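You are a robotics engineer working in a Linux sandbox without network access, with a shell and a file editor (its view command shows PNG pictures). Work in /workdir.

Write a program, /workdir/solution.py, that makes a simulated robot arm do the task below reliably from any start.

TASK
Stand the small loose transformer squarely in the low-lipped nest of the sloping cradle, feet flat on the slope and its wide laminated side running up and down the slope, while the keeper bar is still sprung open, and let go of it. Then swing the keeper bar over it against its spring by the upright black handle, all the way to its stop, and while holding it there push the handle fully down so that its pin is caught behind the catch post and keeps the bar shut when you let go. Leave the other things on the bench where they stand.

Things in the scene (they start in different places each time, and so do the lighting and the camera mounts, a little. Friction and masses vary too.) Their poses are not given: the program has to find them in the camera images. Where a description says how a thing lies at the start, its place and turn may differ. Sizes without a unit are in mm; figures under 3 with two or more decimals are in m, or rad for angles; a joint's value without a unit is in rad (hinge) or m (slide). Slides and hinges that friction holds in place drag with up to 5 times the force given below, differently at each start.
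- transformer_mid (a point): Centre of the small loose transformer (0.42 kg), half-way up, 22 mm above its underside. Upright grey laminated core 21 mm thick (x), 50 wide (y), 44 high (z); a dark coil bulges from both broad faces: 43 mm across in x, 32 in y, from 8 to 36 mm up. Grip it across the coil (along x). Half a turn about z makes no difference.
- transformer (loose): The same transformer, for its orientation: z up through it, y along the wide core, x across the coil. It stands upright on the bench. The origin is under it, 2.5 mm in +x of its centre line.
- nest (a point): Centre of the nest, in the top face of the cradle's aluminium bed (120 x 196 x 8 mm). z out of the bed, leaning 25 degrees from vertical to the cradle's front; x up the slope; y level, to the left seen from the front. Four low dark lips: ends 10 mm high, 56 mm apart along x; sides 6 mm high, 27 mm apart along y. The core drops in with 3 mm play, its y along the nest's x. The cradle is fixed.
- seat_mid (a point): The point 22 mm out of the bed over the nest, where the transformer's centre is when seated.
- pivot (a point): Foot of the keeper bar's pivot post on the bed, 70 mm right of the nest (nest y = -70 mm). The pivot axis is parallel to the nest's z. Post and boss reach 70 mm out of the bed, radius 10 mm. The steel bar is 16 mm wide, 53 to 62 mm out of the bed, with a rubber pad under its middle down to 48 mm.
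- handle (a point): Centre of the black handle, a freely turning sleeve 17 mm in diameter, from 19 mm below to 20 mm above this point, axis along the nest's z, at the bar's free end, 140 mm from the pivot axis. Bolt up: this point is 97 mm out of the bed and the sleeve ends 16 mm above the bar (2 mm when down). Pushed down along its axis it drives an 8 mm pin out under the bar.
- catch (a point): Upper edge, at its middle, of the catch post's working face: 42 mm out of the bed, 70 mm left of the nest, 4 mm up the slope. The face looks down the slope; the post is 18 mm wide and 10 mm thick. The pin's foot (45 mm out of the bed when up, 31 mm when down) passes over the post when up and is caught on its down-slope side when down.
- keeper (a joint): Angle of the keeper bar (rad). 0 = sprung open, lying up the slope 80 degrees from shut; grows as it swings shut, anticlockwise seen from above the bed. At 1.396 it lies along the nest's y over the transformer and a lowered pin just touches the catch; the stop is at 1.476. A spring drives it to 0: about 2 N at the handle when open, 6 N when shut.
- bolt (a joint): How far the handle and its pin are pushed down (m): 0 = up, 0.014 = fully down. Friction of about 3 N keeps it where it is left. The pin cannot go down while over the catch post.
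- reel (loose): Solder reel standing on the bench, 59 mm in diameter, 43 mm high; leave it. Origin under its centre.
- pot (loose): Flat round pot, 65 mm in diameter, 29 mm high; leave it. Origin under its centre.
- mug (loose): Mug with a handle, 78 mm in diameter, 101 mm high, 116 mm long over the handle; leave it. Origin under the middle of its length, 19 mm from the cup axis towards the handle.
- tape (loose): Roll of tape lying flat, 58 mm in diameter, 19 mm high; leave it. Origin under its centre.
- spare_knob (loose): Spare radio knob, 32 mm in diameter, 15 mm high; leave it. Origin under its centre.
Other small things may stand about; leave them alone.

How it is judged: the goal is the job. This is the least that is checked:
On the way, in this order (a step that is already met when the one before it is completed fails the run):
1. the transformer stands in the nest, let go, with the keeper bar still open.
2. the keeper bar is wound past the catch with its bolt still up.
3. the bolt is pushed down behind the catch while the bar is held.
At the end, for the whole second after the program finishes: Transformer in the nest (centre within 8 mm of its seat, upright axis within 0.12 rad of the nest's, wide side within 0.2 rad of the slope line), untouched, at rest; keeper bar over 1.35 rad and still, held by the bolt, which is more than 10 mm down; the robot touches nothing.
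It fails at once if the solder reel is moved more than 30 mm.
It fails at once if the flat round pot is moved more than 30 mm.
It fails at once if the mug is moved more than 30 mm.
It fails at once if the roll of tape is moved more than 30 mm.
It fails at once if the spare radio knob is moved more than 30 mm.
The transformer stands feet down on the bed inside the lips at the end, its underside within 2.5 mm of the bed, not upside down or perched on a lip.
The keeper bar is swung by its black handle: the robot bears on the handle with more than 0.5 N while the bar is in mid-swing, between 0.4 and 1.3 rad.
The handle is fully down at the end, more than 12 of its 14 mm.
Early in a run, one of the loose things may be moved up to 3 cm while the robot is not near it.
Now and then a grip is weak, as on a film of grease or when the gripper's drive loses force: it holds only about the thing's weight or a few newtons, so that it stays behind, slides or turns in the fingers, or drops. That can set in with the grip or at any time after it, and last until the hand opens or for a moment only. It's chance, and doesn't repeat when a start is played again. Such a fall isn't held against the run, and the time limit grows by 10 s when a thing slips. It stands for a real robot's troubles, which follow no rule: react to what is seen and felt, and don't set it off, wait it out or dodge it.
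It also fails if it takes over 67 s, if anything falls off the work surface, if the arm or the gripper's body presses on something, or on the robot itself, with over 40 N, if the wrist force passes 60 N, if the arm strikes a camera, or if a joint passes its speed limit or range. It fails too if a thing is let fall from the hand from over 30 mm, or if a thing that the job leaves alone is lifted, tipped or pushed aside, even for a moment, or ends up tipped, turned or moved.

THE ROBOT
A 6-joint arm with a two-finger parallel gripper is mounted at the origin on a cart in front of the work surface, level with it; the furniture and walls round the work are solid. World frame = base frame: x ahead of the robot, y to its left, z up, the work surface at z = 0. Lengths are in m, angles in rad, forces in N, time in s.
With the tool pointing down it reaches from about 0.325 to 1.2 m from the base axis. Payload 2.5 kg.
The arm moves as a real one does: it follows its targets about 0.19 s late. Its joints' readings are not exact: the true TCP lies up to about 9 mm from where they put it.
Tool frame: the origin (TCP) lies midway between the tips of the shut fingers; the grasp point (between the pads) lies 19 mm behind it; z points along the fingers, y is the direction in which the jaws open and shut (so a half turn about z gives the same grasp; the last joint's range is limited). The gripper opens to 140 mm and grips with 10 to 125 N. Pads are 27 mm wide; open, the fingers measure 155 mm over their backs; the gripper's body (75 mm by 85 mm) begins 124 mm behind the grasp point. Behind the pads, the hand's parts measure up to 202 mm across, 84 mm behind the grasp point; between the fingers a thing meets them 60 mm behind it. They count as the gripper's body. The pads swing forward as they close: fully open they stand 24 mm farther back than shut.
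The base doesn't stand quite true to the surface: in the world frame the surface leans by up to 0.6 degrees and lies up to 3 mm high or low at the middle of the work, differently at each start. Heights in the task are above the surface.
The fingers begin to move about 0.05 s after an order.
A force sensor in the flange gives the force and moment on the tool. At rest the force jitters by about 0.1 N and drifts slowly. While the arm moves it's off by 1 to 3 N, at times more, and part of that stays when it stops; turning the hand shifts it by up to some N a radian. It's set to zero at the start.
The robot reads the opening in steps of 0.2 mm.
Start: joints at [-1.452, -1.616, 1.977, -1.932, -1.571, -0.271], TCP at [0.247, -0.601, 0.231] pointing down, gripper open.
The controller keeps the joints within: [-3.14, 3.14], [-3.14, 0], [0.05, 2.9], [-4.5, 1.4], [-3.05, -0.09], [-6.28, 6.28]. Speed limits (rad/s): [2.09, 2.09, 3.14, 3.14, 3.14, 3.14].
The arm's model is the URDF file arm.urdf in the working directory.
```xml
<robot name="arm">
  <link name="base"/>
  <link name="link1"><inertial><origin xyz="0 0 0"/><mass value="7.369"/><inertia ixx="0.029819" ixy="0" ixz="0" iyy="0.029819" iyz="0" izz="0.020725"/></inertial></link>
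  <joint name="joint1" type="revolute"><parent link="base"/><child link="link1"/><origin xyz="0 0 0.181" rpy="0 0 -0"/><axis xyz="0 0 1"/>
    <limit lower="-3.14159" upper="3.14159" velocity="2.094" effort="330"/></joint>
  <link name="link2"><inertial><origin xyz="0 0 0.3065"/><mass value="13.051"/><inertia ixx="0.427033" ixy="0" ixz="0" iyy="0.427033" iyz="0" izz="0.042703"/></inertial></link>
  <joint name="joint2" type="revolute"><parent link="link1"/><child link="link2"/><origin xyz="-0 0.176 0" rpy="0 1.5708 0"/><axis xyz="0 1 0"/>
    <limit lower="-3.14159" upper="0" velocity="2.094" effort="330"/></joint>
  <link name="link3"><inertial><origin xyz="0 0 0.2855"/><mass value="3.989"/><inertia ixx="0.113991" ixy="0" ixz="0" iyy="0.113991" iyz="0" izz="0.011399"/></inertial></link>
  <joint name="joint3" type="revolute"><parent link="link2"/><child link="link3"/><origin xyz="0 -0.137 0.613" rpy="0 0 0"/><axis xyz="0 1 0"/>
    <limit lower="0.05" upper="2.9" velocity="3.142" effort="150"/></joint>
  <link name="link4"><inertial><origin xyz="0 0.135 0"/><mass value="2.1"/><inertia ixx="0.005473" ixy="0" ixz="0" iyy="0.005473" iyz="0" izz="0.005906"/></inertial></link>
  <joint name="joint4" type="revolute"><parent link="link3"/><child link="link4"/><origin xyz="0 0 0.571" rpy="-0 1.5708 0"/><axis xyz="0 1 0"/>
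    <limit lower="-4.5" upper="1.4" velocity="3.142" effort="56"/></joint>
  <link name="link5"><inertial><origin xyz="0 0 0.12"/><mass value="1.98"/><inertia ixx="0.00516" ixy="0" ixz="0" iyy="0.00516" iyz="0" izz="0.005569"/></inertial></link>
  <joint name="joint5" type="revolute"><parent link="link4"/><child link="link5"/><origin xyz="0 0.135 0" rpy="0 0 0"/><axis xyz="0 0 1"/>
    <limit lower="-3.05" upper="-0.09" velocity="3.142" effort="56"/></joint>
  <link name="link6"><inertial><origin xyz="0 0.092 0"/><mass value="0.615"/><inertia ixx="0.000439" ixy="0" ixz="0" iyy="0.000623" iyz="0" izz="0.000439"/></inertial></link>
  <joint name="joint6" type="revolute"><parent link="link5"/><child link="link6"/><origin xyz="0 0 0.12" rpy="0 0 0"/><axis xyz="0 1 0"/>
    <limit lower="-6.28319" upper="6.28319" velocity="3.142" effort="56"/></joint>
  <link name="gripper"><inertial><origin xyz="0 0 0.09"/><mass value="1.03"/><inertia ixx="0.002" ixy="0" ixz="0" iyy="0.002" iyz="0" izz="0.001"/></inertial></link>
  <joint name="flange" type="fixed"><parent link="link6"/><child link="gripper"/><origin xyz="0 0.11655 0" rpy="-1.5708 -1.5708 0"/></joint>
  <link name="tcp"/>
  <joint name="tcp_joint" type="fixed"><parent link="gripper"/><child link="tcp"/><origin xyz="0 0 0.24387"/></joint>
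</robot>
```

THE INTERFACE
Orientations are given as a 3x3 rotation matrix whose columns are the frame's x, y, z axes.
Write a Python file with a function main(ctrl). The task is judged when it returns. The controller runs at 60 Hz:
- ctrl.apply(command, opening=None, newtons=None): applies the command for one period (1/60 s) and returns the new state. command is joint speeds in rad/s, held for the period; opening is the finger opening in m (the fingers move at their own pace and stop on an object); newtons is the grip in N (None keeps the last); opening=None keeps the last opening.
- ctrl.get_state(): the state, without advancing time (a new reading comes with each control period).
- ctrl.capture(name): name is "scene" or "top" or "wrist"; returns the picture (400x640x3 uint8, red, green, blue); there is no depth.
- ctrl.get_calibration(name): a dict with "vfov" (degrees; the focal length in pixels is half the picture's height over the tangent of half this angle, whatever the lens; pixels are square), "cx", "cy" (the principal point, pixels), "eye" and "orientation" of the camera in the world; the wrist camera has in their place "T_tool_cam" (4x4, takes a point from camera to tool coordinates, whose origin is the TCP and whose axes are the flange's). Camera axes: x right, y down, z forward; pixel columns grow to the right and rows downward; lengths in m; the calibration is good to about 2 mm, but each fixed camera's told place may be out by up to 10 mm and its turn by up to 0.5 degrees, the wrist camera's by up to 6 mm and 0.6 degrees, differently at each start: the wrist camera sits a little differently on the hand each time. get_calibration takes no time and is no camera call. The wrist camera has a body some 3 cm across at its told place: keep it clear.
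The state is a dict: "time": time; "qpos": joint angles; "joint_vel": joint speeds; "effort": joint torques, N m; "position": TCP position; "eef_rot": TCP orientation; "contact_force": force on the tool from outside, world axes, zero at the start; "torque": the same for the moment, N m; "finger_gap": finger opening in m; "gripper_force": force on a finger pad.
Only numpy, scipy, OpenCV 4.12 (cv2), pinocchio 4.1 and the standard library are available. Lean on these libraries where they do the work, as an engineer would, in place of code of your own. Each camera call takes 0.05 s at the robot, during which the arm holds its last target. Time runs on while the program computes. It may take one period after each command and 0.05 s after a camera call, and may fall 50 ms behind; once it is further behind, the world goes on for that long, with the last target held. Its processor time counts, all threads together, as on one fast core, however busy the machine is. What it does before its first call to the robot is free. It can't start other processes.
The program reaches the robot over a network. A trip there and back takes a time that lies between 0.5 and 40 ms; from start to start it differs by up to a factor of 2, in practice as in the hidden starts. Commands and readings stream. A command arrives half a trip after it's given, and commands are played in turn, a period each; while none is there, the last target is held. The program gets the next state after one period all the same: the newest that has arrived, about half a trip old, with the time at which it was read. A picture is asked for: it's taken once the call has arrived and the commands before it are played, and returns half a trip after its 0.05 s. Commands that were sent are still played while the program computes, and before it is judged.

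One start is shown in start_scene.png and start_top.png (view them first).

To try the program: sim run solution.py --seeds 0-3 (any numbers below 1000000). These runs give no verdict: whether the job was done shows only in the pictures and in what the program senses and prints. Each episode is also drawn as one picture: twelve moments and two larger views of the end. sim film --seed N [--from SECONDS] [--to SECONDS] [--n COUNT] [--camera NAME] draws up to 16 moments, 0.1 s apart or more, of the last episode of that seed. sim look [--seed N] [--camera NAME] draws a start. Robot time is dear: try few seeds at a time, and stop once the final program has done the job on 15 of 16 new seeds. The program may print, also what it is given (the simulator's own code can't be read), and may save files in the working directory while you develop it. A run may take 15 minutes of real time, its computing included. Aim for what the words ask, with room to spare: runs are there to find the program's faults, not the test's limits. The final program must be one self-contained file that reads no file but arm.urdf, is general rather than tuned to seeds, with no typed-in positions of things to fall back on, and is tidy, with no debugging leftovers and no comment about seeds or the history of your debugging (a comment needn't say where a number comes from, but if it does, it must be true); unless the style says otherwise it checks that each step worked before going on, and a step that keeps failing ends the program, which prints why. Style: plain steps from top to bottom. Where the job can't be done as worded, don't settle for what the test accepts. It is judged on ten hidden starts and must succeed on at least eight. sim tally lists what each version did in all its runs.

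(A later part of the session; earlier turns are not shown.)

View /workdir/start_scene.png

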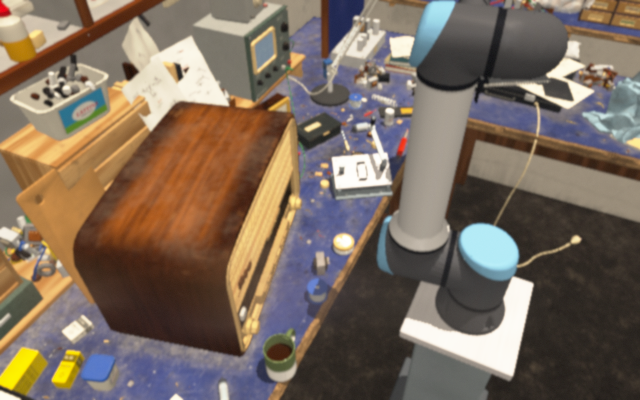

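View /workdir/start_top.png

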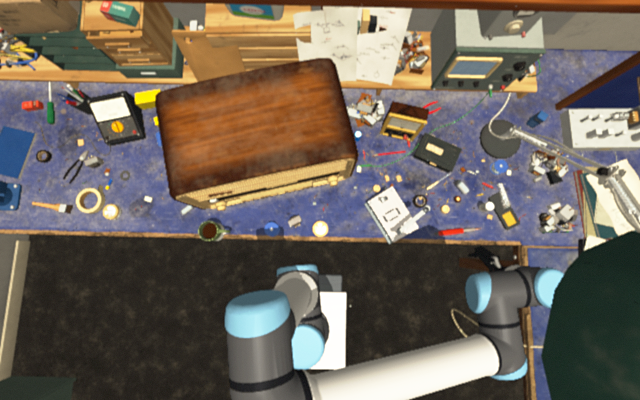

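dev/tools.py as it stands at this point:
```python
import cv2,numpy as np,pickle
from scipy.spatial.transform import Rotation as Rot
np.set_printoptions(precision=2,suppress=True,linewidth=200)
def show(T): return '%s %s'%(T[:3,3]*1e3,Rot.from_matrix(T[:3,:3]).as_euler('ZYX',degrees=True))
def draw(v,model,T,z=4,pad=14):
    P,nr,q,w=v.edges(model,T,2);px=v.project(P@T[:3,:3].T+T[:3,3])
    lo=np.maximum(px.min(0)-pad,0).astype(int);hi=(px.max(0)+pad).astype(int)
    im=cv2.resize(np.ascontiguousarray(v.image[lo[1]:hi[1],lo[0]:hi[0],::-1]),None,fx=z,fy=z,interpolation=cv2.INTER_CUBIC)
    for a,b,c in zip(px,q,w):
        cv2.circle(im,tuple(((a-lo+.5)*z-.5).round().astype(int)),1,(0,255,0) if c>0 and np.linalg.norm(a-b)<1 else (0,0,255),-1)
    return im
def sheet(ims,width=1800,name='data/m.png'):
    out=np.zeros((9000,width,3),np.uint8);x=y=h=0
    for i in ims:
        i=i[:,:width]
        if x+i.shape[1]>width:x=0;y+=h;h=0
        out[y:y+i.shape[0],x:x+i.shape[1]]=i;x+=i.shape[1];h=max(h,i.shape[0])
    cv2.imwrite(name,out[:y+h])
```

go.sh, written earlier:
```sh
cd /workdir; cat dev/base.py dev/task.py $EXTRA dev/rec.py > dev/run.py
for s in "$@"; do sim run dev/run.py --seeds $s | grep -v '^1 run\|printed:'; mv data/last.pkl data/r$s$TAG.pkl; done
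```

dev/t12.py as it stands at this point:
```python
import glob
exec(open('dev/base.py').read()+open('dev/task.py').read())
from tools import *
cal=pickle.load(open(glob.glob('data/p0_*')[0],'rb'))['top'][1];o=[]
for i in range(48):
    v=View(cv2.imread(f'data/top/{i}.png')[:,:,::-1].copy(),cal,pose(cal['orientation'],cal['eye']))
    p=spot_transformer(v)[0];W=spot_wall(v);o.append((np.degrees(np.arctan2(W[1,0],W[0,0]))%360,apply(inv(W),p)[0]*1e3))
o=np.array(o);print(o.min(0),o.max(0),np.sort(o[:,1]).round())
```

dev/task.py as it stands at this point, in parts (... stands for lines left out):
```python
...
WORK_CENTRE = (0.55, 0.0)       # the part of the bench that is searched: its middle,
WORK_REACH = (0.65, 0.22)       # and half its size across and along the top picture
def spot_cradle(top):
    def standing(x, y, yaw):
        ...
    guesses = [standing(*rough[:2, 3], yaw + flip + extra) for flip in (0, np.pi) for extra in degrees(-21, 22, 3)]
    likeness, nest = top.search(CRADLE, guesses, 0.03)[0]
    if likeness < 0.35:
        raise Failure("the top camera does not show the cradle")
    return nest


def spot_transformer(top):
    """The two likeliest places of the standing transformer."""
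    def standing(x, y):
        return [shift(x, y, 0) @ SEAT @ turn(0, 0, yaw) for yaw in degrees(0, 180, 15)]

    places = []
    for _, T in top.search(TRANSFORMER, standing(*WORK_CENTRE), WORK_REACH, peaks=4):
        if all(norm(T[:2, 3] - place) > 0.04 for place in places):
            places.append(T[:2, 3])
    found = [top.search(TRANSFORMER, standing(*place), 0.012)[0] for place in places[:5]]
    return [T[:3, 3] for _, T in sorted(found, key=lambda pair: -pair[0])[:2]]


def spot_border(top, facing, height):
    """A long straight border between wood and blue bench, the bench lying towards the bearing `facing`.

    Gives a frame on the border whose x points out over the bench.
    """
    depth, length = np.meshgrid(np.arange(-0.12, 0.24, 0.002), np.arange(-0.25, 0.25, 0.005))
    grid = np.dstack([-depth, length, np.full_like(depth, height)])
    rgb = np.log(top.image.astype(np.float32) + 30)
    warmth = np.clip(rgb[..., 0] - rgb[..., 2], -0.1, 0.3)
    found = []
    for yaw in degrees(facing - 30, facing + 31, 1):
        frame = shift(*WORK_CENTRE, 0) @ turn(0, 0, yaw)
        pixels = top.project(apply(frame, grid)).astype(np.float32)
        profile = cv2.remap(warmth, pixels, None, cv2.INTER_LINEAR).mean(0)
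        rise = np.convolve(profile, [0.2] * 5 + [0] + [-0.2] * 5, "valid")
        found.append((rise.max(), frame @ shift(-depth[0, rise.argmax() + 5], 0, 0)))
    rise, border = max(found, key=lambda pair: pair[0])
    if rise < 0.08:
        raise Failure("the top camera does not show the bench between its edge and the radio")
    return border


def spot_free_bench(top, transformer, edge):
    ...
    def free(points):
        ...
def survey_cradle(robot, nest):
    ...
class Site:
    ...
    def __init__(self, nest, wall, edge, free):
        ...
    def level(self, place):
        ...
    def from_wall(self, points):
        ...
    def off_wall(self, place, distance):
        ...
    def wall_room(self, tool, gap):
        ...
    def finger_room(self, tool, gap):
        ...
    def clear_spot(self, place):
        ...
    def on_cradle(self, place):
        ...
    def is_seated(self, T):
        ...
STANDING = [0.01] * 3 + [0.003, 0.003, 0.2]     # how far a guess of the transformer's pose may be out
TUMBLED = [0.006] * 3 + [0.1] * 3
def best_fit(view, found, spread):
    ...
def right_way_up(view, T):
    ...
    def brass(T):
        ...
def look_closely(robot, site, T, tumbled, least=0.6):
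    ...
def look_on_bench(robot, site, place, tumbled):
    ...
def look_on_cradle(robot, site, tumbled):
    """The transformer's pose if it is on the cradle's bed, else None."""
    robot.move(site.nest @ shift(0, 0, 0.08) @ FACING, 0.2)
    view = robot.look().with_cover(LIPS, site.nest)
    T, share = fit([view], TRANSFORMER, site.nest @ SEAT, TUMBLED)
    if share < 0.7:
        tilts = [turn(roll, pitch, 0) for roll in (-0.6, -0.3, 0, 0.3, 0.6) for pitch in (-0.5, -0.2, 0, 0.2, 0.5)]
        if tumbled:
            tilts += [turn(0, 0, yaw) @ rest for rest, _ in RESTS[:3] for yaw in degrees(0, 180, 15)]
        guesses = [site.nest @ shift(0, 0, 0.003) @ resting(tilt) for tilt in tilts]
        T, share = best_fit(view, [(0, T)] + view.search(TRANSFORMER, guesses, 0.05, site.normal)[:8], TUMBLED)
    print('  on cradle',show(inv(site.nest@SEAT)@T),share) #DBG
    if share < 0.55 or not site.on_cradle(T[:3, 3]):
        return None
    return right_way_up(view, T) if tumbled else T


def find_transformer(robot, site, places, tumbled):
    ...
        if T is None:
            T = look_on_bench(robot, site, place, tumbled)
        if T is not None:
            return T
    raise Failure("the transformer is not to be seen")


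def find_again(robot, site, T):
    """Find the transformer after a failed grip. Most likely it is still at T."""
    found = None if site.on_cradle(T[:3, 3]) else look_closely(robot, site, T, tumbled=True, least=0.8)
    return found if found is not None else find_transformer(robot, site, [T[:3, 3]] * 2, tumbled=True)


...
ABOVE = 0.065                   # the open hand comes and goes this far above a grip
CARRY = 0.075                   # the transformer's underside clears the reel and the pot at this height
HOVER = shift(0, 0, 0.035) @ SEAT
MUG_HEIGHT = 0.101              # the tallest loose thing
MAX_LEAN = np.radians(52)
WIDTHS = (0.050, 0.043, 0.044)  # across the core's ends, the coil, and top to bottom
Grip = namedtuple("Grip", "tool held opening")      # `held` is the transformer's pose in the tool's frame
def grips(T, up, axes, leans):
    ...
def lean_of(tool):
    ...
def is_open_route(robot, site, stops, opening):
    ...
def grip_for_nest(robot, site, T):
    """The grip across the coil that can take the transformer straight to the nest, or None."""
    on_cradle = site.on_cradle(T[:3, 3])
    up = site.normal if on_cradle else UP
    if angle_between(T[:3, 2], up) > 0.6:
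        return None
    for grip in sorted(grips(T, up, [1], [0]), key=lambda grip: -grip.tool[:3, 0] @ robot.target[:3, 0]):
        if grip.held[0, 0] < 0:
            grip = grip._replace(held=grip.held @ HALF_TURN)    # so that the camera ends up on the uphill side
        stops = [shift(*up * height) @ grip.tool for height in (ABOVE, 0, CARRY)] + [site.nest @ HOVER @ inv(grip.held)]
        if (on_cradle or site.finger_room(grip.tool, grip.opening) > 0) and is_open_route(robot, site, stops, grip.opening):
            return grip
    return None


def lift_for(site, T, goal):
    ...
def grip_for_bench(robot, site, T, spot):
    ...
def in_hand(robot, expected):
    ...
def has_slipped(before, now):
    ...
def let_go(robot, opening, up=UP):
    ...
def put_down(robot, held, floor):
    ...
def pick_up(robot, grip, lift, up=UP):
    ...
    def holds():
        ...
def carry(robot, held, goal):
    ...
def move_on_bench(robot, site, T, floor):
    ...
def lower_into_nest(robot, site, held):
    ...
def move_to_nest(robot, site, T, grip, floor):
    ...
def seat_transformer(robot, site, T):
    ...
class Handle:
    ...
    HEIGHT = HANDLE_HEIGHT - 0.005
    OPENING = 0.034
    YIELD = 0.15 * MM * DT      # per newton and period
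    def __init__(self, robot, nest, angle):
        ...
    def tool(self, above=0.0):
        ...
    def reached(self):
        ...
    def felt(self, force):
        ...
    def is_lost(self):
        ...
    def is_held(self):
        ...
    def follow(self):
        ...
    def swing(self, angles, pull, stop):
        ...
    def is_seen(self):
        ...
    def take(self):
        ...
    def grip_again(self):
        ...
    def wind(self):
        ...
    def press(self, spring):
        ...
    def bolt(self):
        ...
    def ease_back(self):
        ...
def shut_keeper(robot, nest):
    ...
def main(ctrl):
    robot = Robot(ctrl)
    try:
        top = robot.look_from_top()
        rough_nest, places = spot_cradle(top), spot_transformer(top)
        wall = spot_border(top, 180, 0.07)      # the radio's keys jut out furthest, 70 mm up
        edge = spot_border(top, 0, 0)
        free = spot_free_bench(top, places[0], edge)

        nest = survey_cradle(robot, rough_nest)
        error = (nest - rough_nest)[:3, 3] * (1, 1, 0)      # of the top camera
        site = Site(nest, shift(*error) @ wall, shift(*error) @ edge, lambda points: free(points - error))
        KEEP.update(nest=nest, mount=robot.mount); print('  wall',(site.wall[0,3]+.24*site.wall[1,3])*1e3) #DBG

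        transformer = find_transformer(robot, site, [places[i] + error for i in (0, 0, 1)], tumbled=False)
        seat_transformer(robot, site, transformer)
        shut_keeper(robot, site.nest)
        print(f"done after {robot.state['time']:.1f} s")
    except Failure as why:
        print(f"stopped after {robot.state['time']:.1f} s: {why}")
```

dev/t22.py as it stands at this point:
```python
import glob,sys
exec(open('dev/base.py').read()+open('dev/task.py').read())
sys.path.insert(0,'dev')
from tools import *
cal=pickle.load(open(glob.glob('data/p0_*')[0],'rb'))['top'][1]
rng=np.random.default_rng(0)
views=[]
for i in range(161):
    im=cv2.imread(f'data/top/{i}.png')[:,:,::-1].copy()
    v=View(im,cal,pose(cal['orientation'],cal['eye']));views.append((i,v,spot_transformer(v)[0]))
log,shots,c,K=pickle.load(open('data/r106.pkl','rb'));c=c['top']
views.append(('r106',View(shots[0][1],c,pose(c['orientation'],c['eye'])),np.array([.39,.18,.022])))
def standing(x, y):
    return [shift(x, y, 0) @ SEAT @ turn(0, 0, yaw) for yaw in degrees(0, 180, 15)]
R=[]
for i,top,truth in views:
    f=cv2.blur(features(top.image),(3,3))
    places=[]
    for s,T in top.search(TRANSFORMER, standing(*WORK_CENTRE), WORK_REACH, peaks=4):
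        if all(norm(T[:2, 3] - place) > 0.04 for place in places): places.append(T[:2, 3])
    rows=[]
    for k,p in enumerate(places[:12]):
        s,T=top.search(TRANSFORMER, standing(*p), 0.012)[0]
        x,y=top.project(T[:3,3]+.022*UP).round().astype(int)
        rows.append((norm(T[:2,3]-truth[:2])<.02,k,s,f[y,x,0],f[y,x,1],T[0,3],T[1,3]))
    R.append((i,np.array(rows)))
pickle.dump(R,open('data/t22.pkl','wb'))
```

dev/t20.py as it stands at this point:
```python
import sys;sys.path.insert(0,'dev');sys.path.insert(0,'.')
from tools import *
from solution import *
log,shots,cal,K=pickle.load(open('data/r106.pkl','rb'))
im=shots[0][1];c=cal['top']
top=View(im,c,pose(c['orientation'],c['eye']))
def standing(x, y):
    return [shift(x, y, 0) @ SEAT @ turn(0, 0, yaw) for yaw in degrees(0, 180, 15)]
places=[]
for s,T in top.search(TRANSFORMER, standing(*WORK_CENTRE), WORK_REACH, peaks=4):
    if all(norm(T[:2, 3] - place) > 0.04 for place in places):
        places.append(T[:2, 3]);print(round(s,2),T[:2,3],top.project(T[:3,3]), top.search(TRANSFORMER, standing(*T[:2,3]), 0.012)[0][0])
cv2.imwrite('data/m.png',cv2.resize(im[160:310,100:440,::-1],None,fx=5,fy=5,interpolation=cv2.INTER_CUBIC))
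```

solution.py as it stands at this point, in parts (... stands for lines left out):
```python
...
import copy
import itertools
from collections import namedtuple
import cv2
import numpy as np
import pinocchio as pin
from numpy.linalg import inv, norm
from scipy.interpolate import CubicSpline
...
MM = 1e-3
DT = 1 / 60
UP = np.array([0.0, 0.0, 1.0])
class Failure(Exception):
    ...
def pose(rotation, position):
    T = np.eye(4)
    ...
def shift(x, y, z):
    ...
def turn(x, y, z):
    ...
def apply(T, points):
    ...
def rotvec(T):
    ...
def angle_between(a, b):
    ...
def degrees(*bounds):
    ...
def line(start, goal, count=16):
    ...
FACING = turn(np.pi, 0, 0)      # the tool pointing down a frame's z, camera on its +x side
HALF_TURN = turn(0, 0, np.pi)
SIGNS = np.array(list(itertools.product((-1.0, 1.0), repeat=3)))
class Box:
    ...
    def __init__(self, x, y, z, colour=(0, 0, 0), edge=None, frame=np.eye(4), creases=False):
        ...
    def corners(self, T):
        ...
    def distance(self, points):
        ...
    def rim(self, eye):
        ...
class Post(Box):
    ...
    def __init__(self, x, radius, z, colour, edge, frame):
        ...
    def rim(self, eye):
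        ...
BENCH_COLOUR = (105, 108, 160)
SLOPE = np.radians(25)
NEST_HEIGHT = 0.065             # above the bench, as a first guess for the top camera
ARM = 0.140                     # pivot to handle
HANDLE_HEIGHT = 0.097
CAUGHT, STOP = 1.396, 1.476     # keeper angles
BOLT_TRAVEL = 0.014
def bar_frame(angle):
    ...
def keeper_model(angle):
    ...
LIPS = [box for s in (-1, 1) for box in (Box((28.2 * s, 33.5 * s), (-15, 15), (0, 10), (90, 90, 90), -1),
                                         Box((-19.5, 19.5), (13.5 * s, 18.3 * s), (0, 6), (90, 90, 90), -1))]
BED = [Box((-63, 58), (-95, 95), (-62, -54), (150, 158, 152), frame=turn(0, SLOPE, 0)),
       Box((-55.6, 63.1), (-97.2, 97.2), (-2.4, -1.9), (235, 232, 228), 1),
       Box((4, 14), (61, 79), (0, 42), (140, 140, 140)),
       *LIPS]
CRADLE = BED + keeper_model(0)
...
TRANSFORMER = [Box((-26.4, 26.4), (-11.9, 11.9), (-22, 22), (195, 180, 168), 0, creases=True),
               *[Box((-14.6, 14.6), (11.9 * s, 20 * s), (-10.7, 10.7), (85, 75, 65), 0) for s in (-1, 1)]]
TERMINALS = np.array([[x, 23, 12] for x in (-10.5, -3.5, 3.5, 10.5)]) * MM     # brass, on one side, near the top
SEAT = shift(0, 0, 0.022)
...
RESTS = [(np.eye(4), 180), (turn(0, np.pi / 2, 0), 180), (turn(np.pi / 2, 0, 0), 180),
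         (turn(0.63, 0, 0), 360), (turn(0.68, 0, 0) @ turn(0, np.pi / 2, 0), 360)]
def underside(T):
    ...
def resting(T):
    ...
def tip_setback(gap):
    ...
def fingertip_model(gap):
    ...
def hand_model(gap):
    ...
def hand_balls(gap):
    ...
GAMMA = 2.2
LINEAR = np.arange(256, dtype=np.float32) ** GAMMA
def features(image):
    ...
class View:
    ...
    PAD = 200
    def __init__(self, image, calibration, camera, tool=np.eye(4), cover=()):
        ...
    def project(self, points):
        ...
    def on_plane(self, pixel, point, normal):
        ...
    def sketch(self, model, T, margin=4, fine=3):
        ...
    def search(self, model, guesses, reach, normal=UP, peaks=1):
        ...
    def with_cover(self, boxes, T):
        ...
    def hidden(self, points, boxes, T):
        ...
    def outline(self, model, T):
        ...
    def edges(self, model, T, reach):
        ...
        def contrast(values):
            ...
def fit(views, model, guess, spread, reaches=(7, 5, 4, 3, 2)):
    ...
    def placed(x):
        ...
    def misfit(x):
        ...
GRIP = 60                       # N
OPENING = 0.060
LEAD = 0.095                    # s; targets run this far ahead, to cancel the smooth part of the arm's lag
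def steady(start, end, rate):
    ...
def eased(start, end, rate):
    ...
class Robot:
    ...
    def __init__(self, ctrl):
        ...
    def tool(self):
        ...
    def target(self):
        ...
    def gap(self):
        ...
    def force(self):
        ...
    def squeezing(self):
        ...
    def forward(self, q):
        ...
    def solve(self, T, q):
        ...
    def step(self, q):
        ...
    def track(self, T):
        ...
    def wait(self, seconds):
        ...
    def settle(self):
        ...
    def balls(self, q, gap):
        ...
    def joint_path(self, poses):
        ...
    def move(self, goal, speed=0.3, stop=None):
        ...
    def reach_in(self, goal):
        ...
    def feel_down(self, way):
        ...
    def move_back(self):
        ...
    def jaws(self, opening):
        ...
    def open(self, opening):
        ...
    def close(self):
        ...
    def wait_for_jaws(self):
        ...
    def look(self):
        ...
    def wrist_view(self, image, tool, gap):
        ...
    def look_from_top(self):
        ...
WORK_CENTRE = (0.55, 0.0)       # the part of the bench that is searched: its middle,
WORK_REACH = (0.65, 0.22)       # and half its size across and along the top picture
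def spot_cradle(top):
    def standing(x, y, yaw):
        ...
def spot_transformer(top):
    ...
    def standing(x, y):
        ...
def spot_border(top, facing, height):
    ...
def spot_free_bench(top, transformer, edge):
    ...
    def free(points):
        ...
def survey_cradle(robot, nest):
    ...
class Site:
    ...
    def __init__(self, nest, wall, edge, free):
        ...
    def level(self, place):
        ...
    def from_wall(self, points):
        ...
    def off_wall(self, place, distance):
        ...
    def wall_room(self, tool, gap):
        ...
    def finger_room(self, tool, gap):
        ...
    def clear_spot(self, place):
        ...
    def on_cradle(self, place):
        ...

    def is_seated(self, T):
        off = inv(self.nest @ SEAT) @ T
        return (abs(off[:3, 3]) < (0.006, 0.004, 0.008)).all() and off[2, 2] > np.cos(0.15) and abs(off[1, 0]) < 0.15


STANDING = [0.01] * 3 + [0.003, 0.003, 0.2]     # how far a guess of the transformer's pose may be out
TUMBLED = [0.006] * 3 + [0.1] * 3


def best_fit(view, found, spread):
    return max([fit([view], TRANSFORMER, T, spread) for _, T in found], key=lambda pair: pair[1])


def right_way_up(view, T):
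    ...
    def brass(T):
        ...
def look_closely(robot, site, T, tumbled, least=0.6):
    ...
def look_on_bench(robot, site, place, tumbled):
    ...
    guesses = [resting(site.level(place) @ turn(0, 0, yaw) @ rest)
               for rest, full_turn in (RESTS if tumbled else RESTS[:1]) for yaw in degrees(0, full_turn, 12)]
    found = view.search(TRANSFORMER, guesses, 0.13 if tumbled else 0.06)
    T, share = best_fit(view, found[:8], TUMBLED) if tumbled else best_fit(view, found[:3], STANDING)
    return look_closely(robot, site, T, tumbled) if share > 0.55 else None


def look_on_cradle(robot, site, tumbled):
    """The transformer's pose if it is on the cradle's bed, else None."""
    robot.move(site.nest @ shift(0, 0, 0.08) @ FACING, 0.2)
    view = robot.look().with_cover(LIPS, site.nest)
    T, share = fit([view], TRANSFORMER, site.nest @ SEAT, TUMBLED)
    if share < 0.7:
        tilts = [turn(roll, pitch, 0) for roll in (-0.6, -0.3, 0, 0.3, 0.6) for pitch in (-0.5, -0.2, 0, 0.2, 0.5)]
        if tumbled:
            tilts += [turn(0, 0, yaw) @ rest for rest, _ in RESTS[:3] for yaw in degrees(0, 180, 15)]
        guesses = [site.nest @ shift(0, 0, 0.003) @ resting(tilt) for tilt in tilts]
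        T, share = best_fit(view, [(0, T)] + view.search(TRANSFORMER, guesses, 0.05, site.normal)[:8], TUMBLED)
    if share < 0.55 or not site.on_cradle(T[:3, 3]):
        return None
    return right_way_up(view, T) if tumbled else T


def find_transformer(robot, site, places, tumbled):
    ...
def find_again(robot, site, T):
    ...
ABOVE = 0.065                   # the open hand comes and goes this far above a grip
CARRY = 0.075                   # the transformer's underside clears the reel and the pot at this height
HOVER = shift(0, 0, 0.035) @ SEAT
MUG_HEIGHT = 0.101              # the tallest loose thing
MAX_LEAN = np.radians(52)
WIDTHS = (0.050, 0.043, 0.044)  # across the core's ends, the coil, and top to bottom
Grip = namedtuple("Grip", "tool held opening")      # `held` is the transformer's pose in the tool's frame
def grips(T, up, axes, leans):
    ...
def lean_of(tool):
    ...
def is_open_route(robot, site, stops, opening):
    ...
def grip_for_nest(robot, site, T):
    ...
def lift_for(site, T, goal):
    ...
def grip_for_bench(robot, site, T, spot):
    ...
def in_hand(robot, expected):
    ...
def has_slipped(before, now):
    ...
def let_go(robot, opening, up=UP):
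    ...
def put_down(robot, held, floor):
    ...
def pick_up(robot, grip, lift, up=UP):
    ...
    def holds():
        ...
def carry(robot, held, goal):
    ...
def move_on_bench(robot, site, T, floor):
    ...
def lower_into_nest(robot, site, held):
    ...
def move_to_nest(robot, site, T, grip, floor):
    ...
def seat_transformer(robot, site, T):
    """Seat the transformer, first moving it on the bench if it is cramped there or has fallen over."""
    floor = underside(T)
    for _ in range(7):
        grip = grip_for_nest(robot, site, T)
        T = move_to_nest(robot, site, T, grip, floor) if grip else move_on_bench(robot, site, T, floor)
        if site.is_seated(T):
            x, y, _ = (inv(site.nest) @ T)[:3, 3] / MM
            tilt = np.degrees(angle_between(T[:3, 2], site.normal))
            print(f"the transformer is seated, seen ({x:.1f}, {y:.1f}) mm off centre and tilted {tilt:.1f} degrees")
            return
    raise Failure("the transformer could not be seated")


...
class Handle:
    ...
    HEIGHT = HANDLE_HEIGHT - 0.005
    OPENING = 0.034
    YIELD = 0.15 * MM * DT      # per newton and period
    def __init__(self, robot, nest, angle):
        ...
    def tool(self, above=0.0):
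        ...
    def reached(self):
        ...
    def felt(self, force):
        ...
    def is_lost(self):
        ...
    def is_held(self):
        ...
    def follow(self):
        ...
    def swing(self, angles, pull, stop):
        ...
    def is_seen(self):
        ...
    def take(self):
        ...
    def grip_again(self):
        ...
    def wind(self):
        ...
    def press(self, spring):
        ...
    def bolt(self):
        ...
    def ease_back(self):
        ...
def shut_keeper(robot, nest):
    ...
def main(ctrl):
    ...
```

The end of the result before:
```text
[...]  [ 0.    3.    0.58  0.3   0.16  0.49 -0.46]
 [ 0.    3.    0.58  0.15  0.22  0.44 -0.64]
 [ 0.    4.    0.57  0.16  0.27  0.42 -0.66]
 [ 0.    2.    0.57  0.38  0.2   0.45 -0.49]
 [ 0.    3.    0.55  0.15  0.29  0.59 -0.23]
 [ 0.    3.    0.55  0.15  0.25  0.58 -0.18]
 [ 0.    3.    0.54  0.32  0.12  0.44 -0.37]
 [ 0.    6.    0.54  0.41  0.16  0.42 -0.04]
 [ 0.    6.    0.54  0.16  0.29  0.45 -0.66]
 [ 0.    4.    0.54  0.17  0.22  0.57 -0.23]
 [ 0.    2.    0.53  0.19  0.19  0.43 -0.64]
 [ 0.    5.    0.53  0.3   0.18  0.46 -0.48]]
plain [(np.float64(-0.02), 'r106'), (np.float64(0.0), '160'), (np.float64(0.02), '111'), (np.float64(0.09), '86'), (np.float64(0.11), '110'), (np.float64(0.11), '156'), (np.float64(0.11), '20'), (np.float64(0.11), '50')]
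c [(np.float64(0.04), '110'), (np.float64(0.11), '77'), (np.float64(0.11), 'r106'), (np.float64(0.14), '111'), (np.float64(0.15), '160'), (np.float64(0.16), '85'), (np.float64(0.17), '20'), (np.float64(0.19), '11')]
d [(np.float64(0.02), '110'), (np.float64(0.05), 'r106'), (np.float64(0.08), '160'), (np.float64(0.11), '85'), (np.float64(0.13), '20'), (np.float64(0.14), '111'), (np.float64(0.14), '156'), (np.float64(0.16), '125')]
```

```bash
cd /workdir && python - <<'E'
p='dev/task.py'
s=open(p).read()
a=s.index('def spot_transformer(top):');b=s.index('def spot_border(')
s=s[:a]+'''def spot_transformer(top, nest):
    """The likeliest places of the standing transformer, away from the cradle and its handle."""
    def standing(x, y):
        return [shift(x, y, 0) @ SEAT @ turn(0, 0, yaw) for yaw in degrees(0, 180, 15)]

    places = []
    for _, T in top.search(TRANSFORMER, standing(*WORK_CENTRE), WORK_REACH, peaks=6):
        x, y, _ = apply(inv(nest), T[:3, 3])
        if (x < -0.1 or np.hypot(x, y) > 0.35) and all(norm(T[:2, 3] - place) > 0.04 for place in places):
            places.append(T[:2, 3])
    whiteness = cv2.blur(features(top.image)[..., 0], (3, 3))
    found = []
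    for place in places[:8]:
        likeness, T = top.search(TRANSFORMER, standing(*place), 0.012)[0]
        column, row = top.project(T[:3, 3] + 0.022 * UP).round().astype(int)
        found.append((likeness * min(1, whiteness[row, column] / 0.2), T[:3, 3]))     # stains match too, but are faint
    return [place for _, place in sorted(found, key=lambda pair: -pair[0])[:4]]


'''+s[b:]
s=s.replace('''def find_again(robot, site, T):''','''def survey_bench(robot, top, rough_nest, nest):
    """Gives the site and the transformer's pose. The nest's two poses tell the top camera's error."""
    error = (nest - rough_nest)[:3, 3] * (1, 1, 0)
    wall = spot_border(top, 180, 0.07)      # the radio's keys jut out furthest, 70 mm up
    edge = spot_border(top, 0, 0)
    places = spot_transformer(top, rough_nest)
    for place in places[:1] + places:       # the likeliest is worth a second look
        free = spot_free_bench(top, place, edge)
        site = Site(nest, shift(*error) @ wall, shift(*error) @ edge, lambda points: free(points - error))
        T = look_on_bench(robot, site, place + error, tumbled=False)
        if T is not None:
            return site, T
    raise Failure("the transformer is not to be seen")


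def find_again(robot, site, T):''')
a=s.index('        rough_nest, places = spot_cradle');b=s.index('        seat_transformer(robot, site, transformer)')
s=s[:a]+'''        rough_nest = spot_cradle(top)
        nest = survey_cradle(robot, rough_nest)
        KEEP.update(nest=nest, mount=robot.mount) #DBG
        site, transformer = survey_bench(robot, top, rough_nest, nest)
'''+s[b:]
s=s.replace('''        if (on_cradle or site.finger_room(grip.tool, grip.opening) > 0) and is_open_route(robot, site, stops, grip.opening):
''','''        has_room = on_cradle or site.finger_room(grip.tool, grip.opening) > 0
        if has_room and is_open_route(robot, site, stops, grip.opening):
''')
open(p,'w').write(s)
E
tail -16 dev/task.py
cat > dev/t23.py <<'E'
import glob,sys,time
exec(open('dev/base.py').read()+open('dev/task.py').read())
sys.path.insert(0,'dev')
from tools import *
cal=pickle.load(open(glob.glob('data/p0_*')[0],'rb'))['top'][1]
R=dict(pickle.load(open('data/t22.pkl','rb')))
views=[(i,View(cv2.imread(f'data/top/{i}.png')[:,:,::-1].copy(),cal,pose(cal['orientation'],cal['eye']))) for i in range(161)]
log,shots,c,K=pickle.load(open('data/r106.pkl','rb'));c=c['top']
views.append(('r106',View(shots[0][1],c,pose(c['orientation'],c['eye']))))
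o=[];ims=[]
for i,top in views:
    truth=R[i][R[i][:,0]>0][0,5:]
    n=spot_cradle(top);t=time.time();P=spot_transformer(top,n);t=time.time()-t
    W=spot_border(top,180,.07);E=spot_border(top,0,0)
    rank=[norm(p[:2]-truth)<.02 for p in P].index(True)
    if rank: print(i,rank)
    o.append((t,*apply(inv(n),P[rank])[:2],*n[:2,3],np.degrees(np.arctan2(n[1,0],n[0,0])),np.degrees(np.arctan2(W[1,0],W[0,0]))%360,apply(inv(W),P[rank])[0],np.degrees(np.arctan2(E[1,0],E[0,0])),apply(inv(E),P[rank])[0],spot_free_bench(top,P[rank],E)(P[rank])[0]))
    x,y=top.project(n[:3,3]).round().astype(int)
    im=cv2.resize(top.image[y-35:y+35,x-35:x+35,::-1].copy(),None,fx=1.5,fy=1.5)
    for q in (np.zeros(3),apply(bar_frame(0),np.array([.14,0,.11]))): cv2.circle(im,tuple(((top.project(apply(n,q))-(x-35,y-35))*1.5).astype(int)),2,(0,0,255),-1)
    ims.append(im)
np.set_printoptions(precision=3)
o=np.array(o);print(o.min(0));print(o.max(0));print(np.sort(o[:,-1])[:10]);sheet(ims)
E
python dev/t23.py
```

View /workdir/data/m.png

```text

# ---------------------------------------------------------------- the job

def main(ctrl):
    robot = Robot(ctrl)
    try:
        top = robot.look_from_top()
        rough_nest = spot_cradle(top)
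        nest = survey_cradle(robot, rough_nest)
        KEEP.update(nest=nest, mount=robot.mount) #DBG
        site, transformer = survey_bench(robot, top, rough_nest, nest)
        seat_transformer(robot, site, transformer)
        shut_keeper(robot, site.nest)
        print(f"done after {robot.state['time']:.1f} s")
    except Failure as why:
        print(f"stopped after {robot.state['time']:.1f} s: {why}")
[  0.116  -0.512  -0.042   0.447  -0.387 -72.    192.      0.044  -2.      0.012   0.034]
[  0.194  -0.143   0.304   0.566  -0.245 -48.    196.      0.173   2.      0.138   0.142]
[0.034 0.051 0.051 0.052 0.054 0.054 0.054 0.055 0.055 0.055]
```

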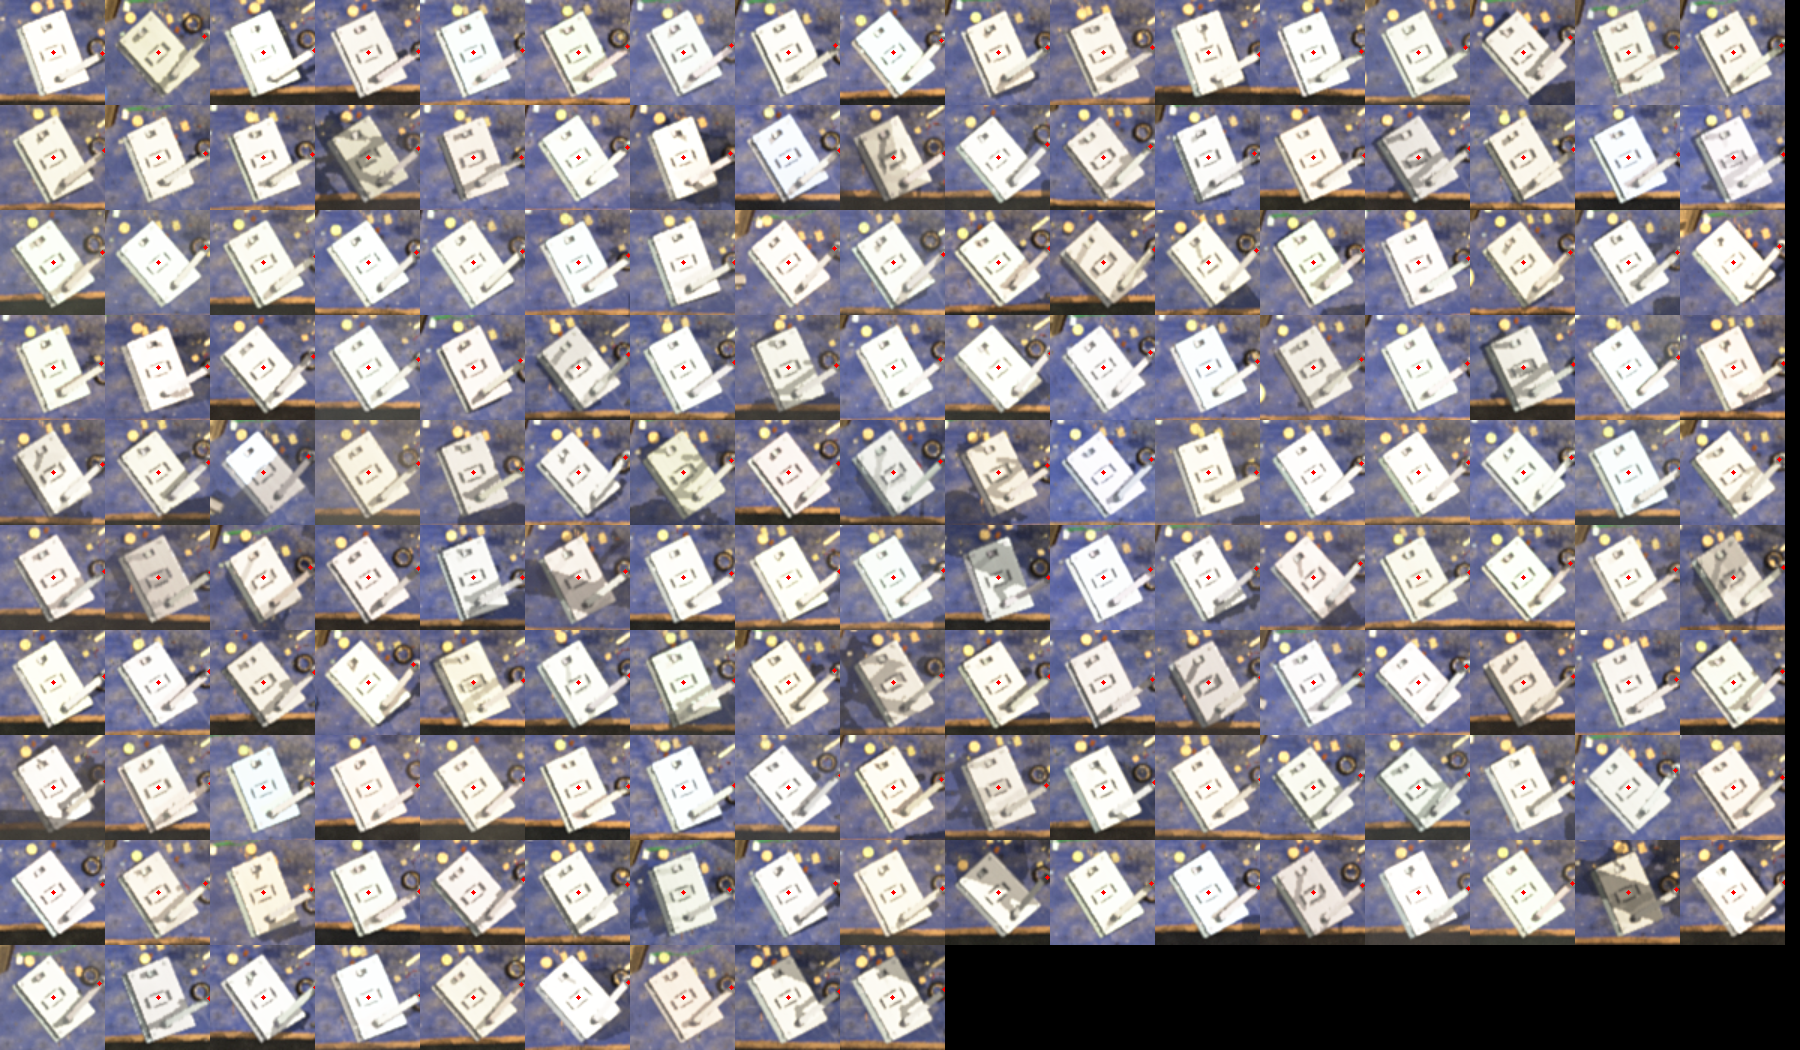

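```bash
cd /workdir && bash dev/go.sh 106 510
```

```text
seed 106: ran (35.93 s, 0.91 s of it while the program computed)
  peaks (forces smoothed over 0.04 s; joint_speed as a share of its limit): {'wrist_N': 32.89, 'joint_speed': 0.71}
      fingers [-0.42 -0.97 -3.21] 0.6203
      nest [ 482.03 -374.45   62.12] [-62.21 -24.63   0.81] 0.8688
      far 5.7 [0.58, 0.53, 0.25, 0.22] [409.92 175.08  25.36] [85.66 -0.01 -0.04] 0.8732
      near 6.8 [410.15 176.15  20.98] [85.82 -0.03 -0.02] 0.87 wall 105
      held 9.7 [-0.39 -0.2  11.78] [-0.03  0.19  0.01] 0.99 gap 39.7 g 58
      held 10.3 [-0.39 -0.1  11.75] [-0.03  0.24  0.02] 0.99 gap 39.5 g 59
      held 11.3 [-0.46 -0.12 11.61] [-0.04  0.15  0.  ] 0.99 gap 39.5 g 59
      held 13.4 [-0.56 -0.12 11.18] [-0.12  0.13  0.01] 0.93 gap 39.5 g 59
      nest again [-0.04 -0.48 -0.09] [0.1  0.01 0.01] 0.8693
      held 17.4 [-1.07 -0.1  10.57] [-0.05  0.96  0.08] 0.96 gap 39.5 g 60
      at touch [-0.88 -0.03  0.75] [0.07 0.85 0.07]
      on cradle [0.34 0.9  4.05] [-0.2  -2.54  2.1 ] 0.7230
    the transformer is seated, seen (0.3, 0.9) mm off centre and tilted 3.3 degrees
      keeper look 0.0 [0.71 0.14 0.53] [ 0.29  0.05 -0.13] 0.82 bar 0.81
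      taken [-0.88  7.21  5.39]
      swung -0.0437 -0.0136 [-6.2  -4.64 -5.08] 27.0167
    the bar is at its stop, felt at 1.486 rad
    the bolt is at its end, felt after 14.9 mm
      pressed ((1.4802), (-0.0151)) -1.8912
    the catch holds the pin, felt at 1.392 rad
      keeper look 1.396 [-0.   -1.06 -0.13] [ 0.    0.09 -0.11] 0.81 bar 0.63
    done after 34.5 s
seed 106 drawn, picture: /workdir/pics/film_35_106.png
seed 510: ran (35.51 s, 1.15 s of it while the program computed)
  peaks (forces smoothed over 0.04 s; joint_speed as a share of its limit): {'wrist_N': 31.98, 'joint_speed': 0.7}
      fingers [-0.08  2.56 -3.47] 0.6296
      nest [ 486.11 -306.37   61.51] [-63.22 -24.64   0.04] 0.8399
      far 5.4 [0.64, 0.48, 0.33, 0.21] [463.02 -23.25  18.96] [-65.29   0.06   0.04] 0.9574
      near 6.5 [463.86 -22.67  18.17] [-65.45   0.12   0.07] 0.9513 wall 98
      held 9.3 [-0.87  0.05 10.31] [-0.18  0.3  -0.2 ] 0.99 gap 39.7 g 58
      held 10.0 [-0.83  0.05 10.31] [-0.24  0.18 -0.3 ] 0.99 gap 39.5 g 59
      held 11.0 [-0.9   0.04  9.86] [-0.23  0.16 -0.33] 0.97 gap 39.5 g 59
      held 12.6 [-1.45  0.08  9.21] [-0.08 -1.28 -0.14] 0.93 gap 39.5 g 59
      nest again [-0.1   0.37 -0.43] [ 0.02 -0.   -0.03] 0.8939
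      held 16.7 [-1.82  0.05  8.84] [-0.14  2.04 -0.17] 0.81 gap 39.5 g 60
      at touch [-1.12 -0.15  0.83] [-0.04  3.39 -0.04]
      on cradle [-0.65 -0.65  4.56] [ 0.38 -5.26  1.26] 0.7231
    the transformer is seated, seen (-0.7, -0.6) mm off centre and tilted 5.4 degrees
      keeper look 0.0 [-0.93  2.55  3.08] [-0.23  0.03  0.15] 0.90 bar 0.70
      taken [-0.87  6.95  3.45]
      swung 0.0 0.7432 [ -3.16 -10.1   -5.79] 26.5583
    the bar is at its stop, felt at 1.493 rad
    the bolt is at its end, felt after 14.8 mm
      pressed ((1.4863), (-0.0143)) -1.5474
    the catch holds the pin, felt at 1.399 rad
      keeper look 1.396 [-1.84 -1.57  1.87] [ 0.05  0.18 -0.02] 0.76 bar 0.65
    done after 34.1 s
seed 510 drawn, picture: /workdir/pics/film_36_510.png
```

```bash
cd /workdir && ls data/r*.pkl; cat > dev/t24.py <<'E'
import glob,sys,time
exec(open('dev/base.py').read()+open('dev/task.py').read())
sys.path.insert(0,'dev')
from tools import *
ims=[]
for s in sys.argv[1:]:
    log,shots,c,K=pickle.load(open(f'data/r{s}.pkl','rb'))
    n=K['nest']
    for name,im,st,k in shots[4:]:
        st=log[min(k,len(log)-1)][2]
        tool=pose(st['eef_rot'],st['position']);rel=(inv(n)@tool)[:3,3]
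        if abs(rel[2]-.08)<.004 and norm(rel[:2])<.005 and st['finger_gap']>.05:
            v=View(im,c['wrist'],tool@K['mount'],tool,hand_model(st['finger_gap'])).with_cover(LIPS,n)
            for sp in (TUMBLED,[.003]*3+[.003,.003,.1],[.002,.002,.002,.01,.01,.1]):
                T,sh=fit([v],TRANSFORMER,n@SEAT,sp);print(s,show(inv(n@SEAT)@T),round(sh,2))
                if sp is TUMBLED or sp[3]==.003: ims.append(draw(v,TRANSFORMER,T,z=3))
sheet(ims)
E
python dev/t24.py 510 106 102 14 23 30
```

View /workdir/data/m.png

```text
data/r0.pkl
data/r102.pkl
data/r106.pkl
data/r14.pkl
data/r19a.pkl
data/r20.pkl
data/r23.pkl
data/r24a.pkl
data/r25.pkl
data/r3.pkl
data/r30.pkl
data/r32.pkl
data/r47.pkl
data/r510.pkl
data/r8g.pkl
data/r9.pkl
510 [-0.51 -0.23  4.78] [ 0.55 -4.57  1.4 ] 0.66
510 [ 0.41 -0.57  5.75] [ 0.25 -0.04  0.02] 0.73
510 [-1.6  -0.58  3.71] [0.16 0.06 0.26] 0.75
106 [0.31 0.42 4.01] [-0.13 -2.52  2.14] 0.72
106 [-1.7  -0.3   0.36] [0.22 0.07 0.  ] 0.83
106 [-1.66 -0.28  0.59] [0.15 0.36 0.03] 0.82
102 [0.17 0.58 2.98] [-0.58 -1.52  0.78] 0.91
102 [-0.79  0.34  1.55] [-0.56  0.02  0.03] 0.89
102 [-0.45  0.4   1.9 ] [-0.65 -0.44  0.19] 0.86
14 [-0.33  0.02  3.6 ] [ 0.08 -1.44  0.88] 0.83
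14 [-1.53 -0.35  1.41] [0.2  0.03 0.  ] 0.85
14 [-1.6  -0.34  1.25] [0.2  0.21 0.05] 0.85
23 [-1.07 -0.1   1.65] [0.15 0.83 0.91] 0.94
23 [-1.05 -0.41  1.25] [0.17 0.06 0.02] 0.95
23 [-1.17 -0.36  1.15] [0.17 0.48 0.19] 0.94
30 [0.37 0.5  4.98] [-0.13 -0.95  1.6 ] 0.9
30 [0.   0.03 4.33] [-0.4  -0.04  0.03] 0.87
30 [-0.08  0.1   3.44] [-0.38 -0.47  0.26] 0.85
```

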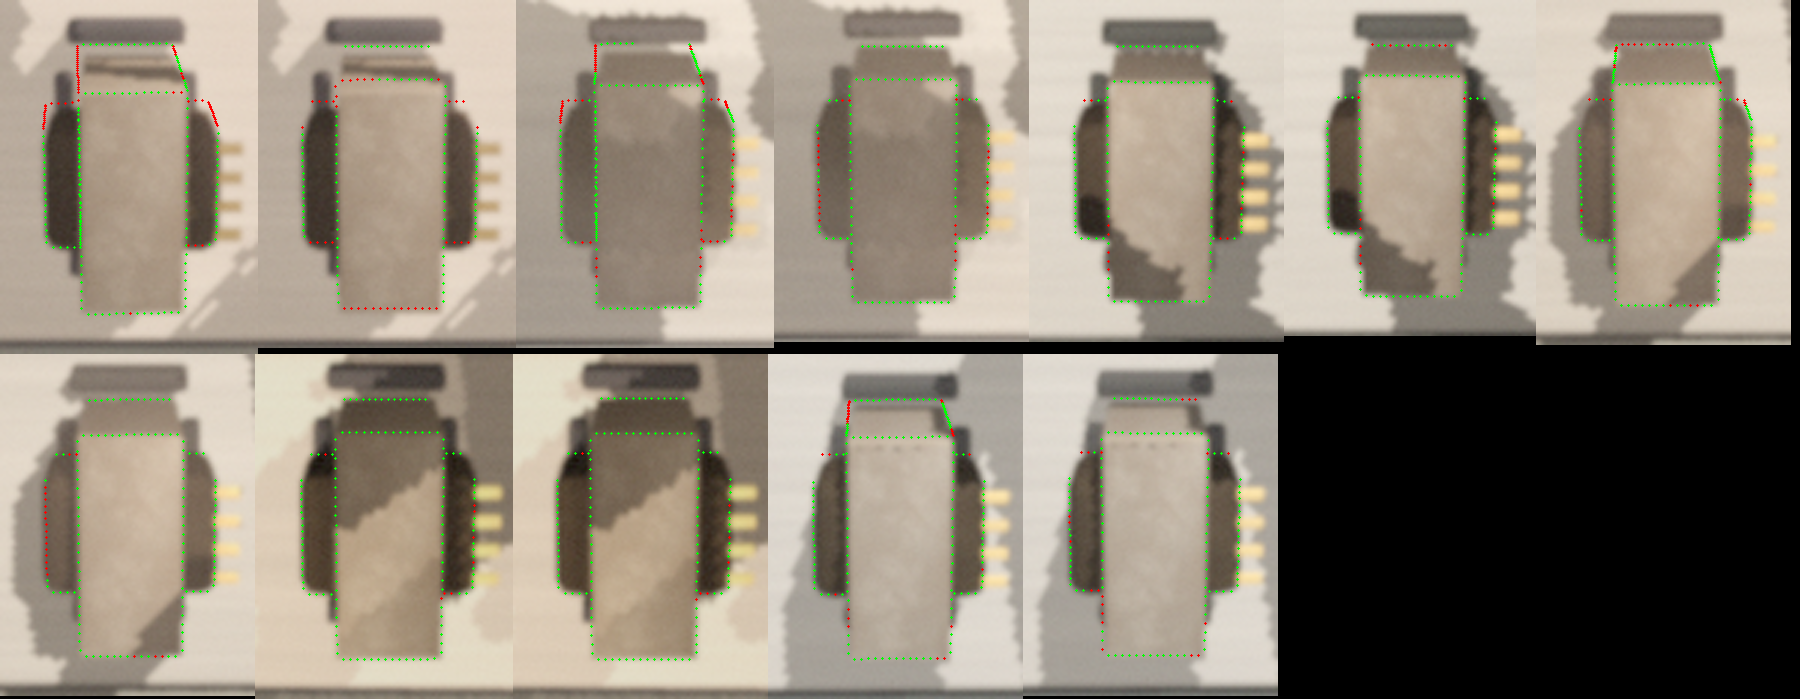

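```bash
cd /workdir && python - <<'E'
p='dev/task.py'
s=open(p).read()
old=s[s.index("    T, share = fit([view], TRANSFORMER, site.nest @ SEAT, TUMBLED)"):s.index("    print('  on cradle'")]
new='''    fits = [fit([view], TRANSFORMER, site.nest @ SEAT, spread) for spread in (SEATED, TUMBLED)]
    if max(share for _, share in fits) < 0.7:
        tilts = [turn(roll, pitch, 0) for roll in (-0.6, -0.3, 0, 0.3, 0.6) for pitch in (-0.5, -0.2, 0, 0.2, 0.5)]
        if tumbled:
            tilts += [turn(0, 0, yaw) @ rest for rest, _ in RESTS[:3] for yaw in degrees(0, 180, 15)]
        guesses = [site.nest @ shift(0, 0, 0.003) @ resting(tilt) for tilt in tilts]
        fits.append(best_fit(view, view.search(TRANSFORMER, guesses, 0.05, site.normal)[:8], TUMBLED))
    T, share = max(fits, key=lambda pair: pair[1])
'''
s=s.replace(old,new)
s=s.replace("TUMBLED = [0.006] * 3 + [0.1] * 3\n","SEATED = [0.002] * 3 + [0.01, 0.01, 0.1]\nTUMBLED = [0.006] * 3 + [0.1] * 3\n")
s=s.replace('''            tilt = np.degrees(angle_between(T[:3, 2], site.normal))
            print(f"the transformer is seated, seen ({x:.1f}, {y:.1f}) mm off centre and tilted {tilt:.1f} degrees")
''','''            print(f"the transformer is seated, seen ({x:.1f}, {y:.1f}) mm off centre")
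''')
open(p,'w').write(s)
E
cat dev/base.py dev/task.py | grep -v '#DBG' > solution.py && awk 'length>120' solution.py; grep -n "def look_on_cradle" -A20 solution.py; sim run solution.py --seeds 108-111
```

```text
749:def look_on_cradle(robot, site, tumbled):
750-    """The transformer's pose if it is on the cradle's bed, else None."""
751-    robot.move(site.nest @ shift(0, 0, 0.08) @ FACING, 0.2)
752-    view = robot.look().with_cover(LIPS, site.nest)
753-    fits = [fit([view], TRANSFORMER, site.nest @ SEAT, spread) for spread in (SEATED, TUMBLED)]
754-    if max(share for _, share in fits) < 0.7:
755-        tilts = [turn(roll, pitch, 0) for roll in (-0.6, -0.3, 0, 0.3, 0.6) for pitch in (-0.5, -0.2, 0, 0.2, 0.5)]
756-        if tumbled:
757-            tilts += [turn(0, 0, yaw) @ rest for rest, _ in RESTS[:3] for yaw in degrees(0, 180, 15)]
758-        guesses = [site.nest @ shift(0, 0, 0.003) @ resting(tilt) for tilt in tilts]
759-        fits.append(best_fit(view, view.search(TRANSFORMER, guesses, 0.05, site.normal)[:8], TUMBLED))
760-    T, share = max(fits, key=lambda pair: pair[1])
761-    if share < 0.55 or not site.on_cradle(T[:3, 3]):
762-        return None
763-    return right_way_up(view, T) if tumbled else T
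764-
765-
766-def find_transformer(robot, site, places, tumbled):
767-    """Look near each place in turn. Unless it may have `tumbled`, it is known to be on its feet."""
768-    for place in places:
769-        T = None
seed 108: ran (35.16 s, 0.7 s of it while the program computed)
  peaks (forces smoothed over 0.04 s; joint_speed as a share of its limit): {'wrist_N': 31.19, 'joint_speed': 0.7}
  printed:
    the transformer is seated, seen (-2.1, -0.5) mm off centre
    the bar is at its stop, felt at 1.489 rad
    the bolt is at its end, felt after 15.0 mm
    the catch holds the pin, felt at 1.395 rad
    done after 33.8 s
seed 109: ran (34.57 s, 0.73 s of it while the program computed)
  peaks (forces smoothed over 0.04 s; joint_speed as a share of its limit): {'wrist_N': 31.8, 'joint_speed': 0.7}
  printed:
    the transformer is seated, seen (-1.7, -0.7) mm off centre
    the bar is at its stop, felt at 1.492 rad
    the bolt is at its end, felt after 15.1 mm
    the catch holds the pin, felt at 1.397 rad
    done after 33.2 s
seed 110: ran (35.51 s, 0.79 s of it while the program computed)
  peaks (forces smoothed over 0.04 s; joint_speed as a share of its limit): {'wrist_N': 31.82, 'joint_speed': 0.71}
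  printed:
    the transformer is seated, seen (-2.1, -0.2) mm off centre
    the bar is at its stop, felt at 1.487 rad
    the bolt is at its end, felt after 14.8 mm
    the catch holds the pin, felt at 1.393 rad
    done after 34.2 s
seed 111: ran (34.28 s, 0.78 s of it while the program computed)
  peaks (forces smoothed over 0.04 s; joint_speed as a share of its limit): {'wrist_N': 37.0, 'joint_speed': 0.71}
  printed:
    the transformer is seated, seen (-0.8, 0.2) mm off centre
    the bar is at its stop, felt at 1.486 rad
    the bolt is at its end, felt after 14.8 mm
    the catch holds the pin, felt at 1.393 rad
    done after 33.0 s
seed 108 drawn, picture: /workdir/pics/film_40_108.png
seed 109 drawn, picture: /workdir/pics/film_40_109.png
seed 110 drawn, picture: /workdir/pics/film_40_110.png
seed 111 drawn, picture: /workdir/pics/film_40_111.png
4 run
```

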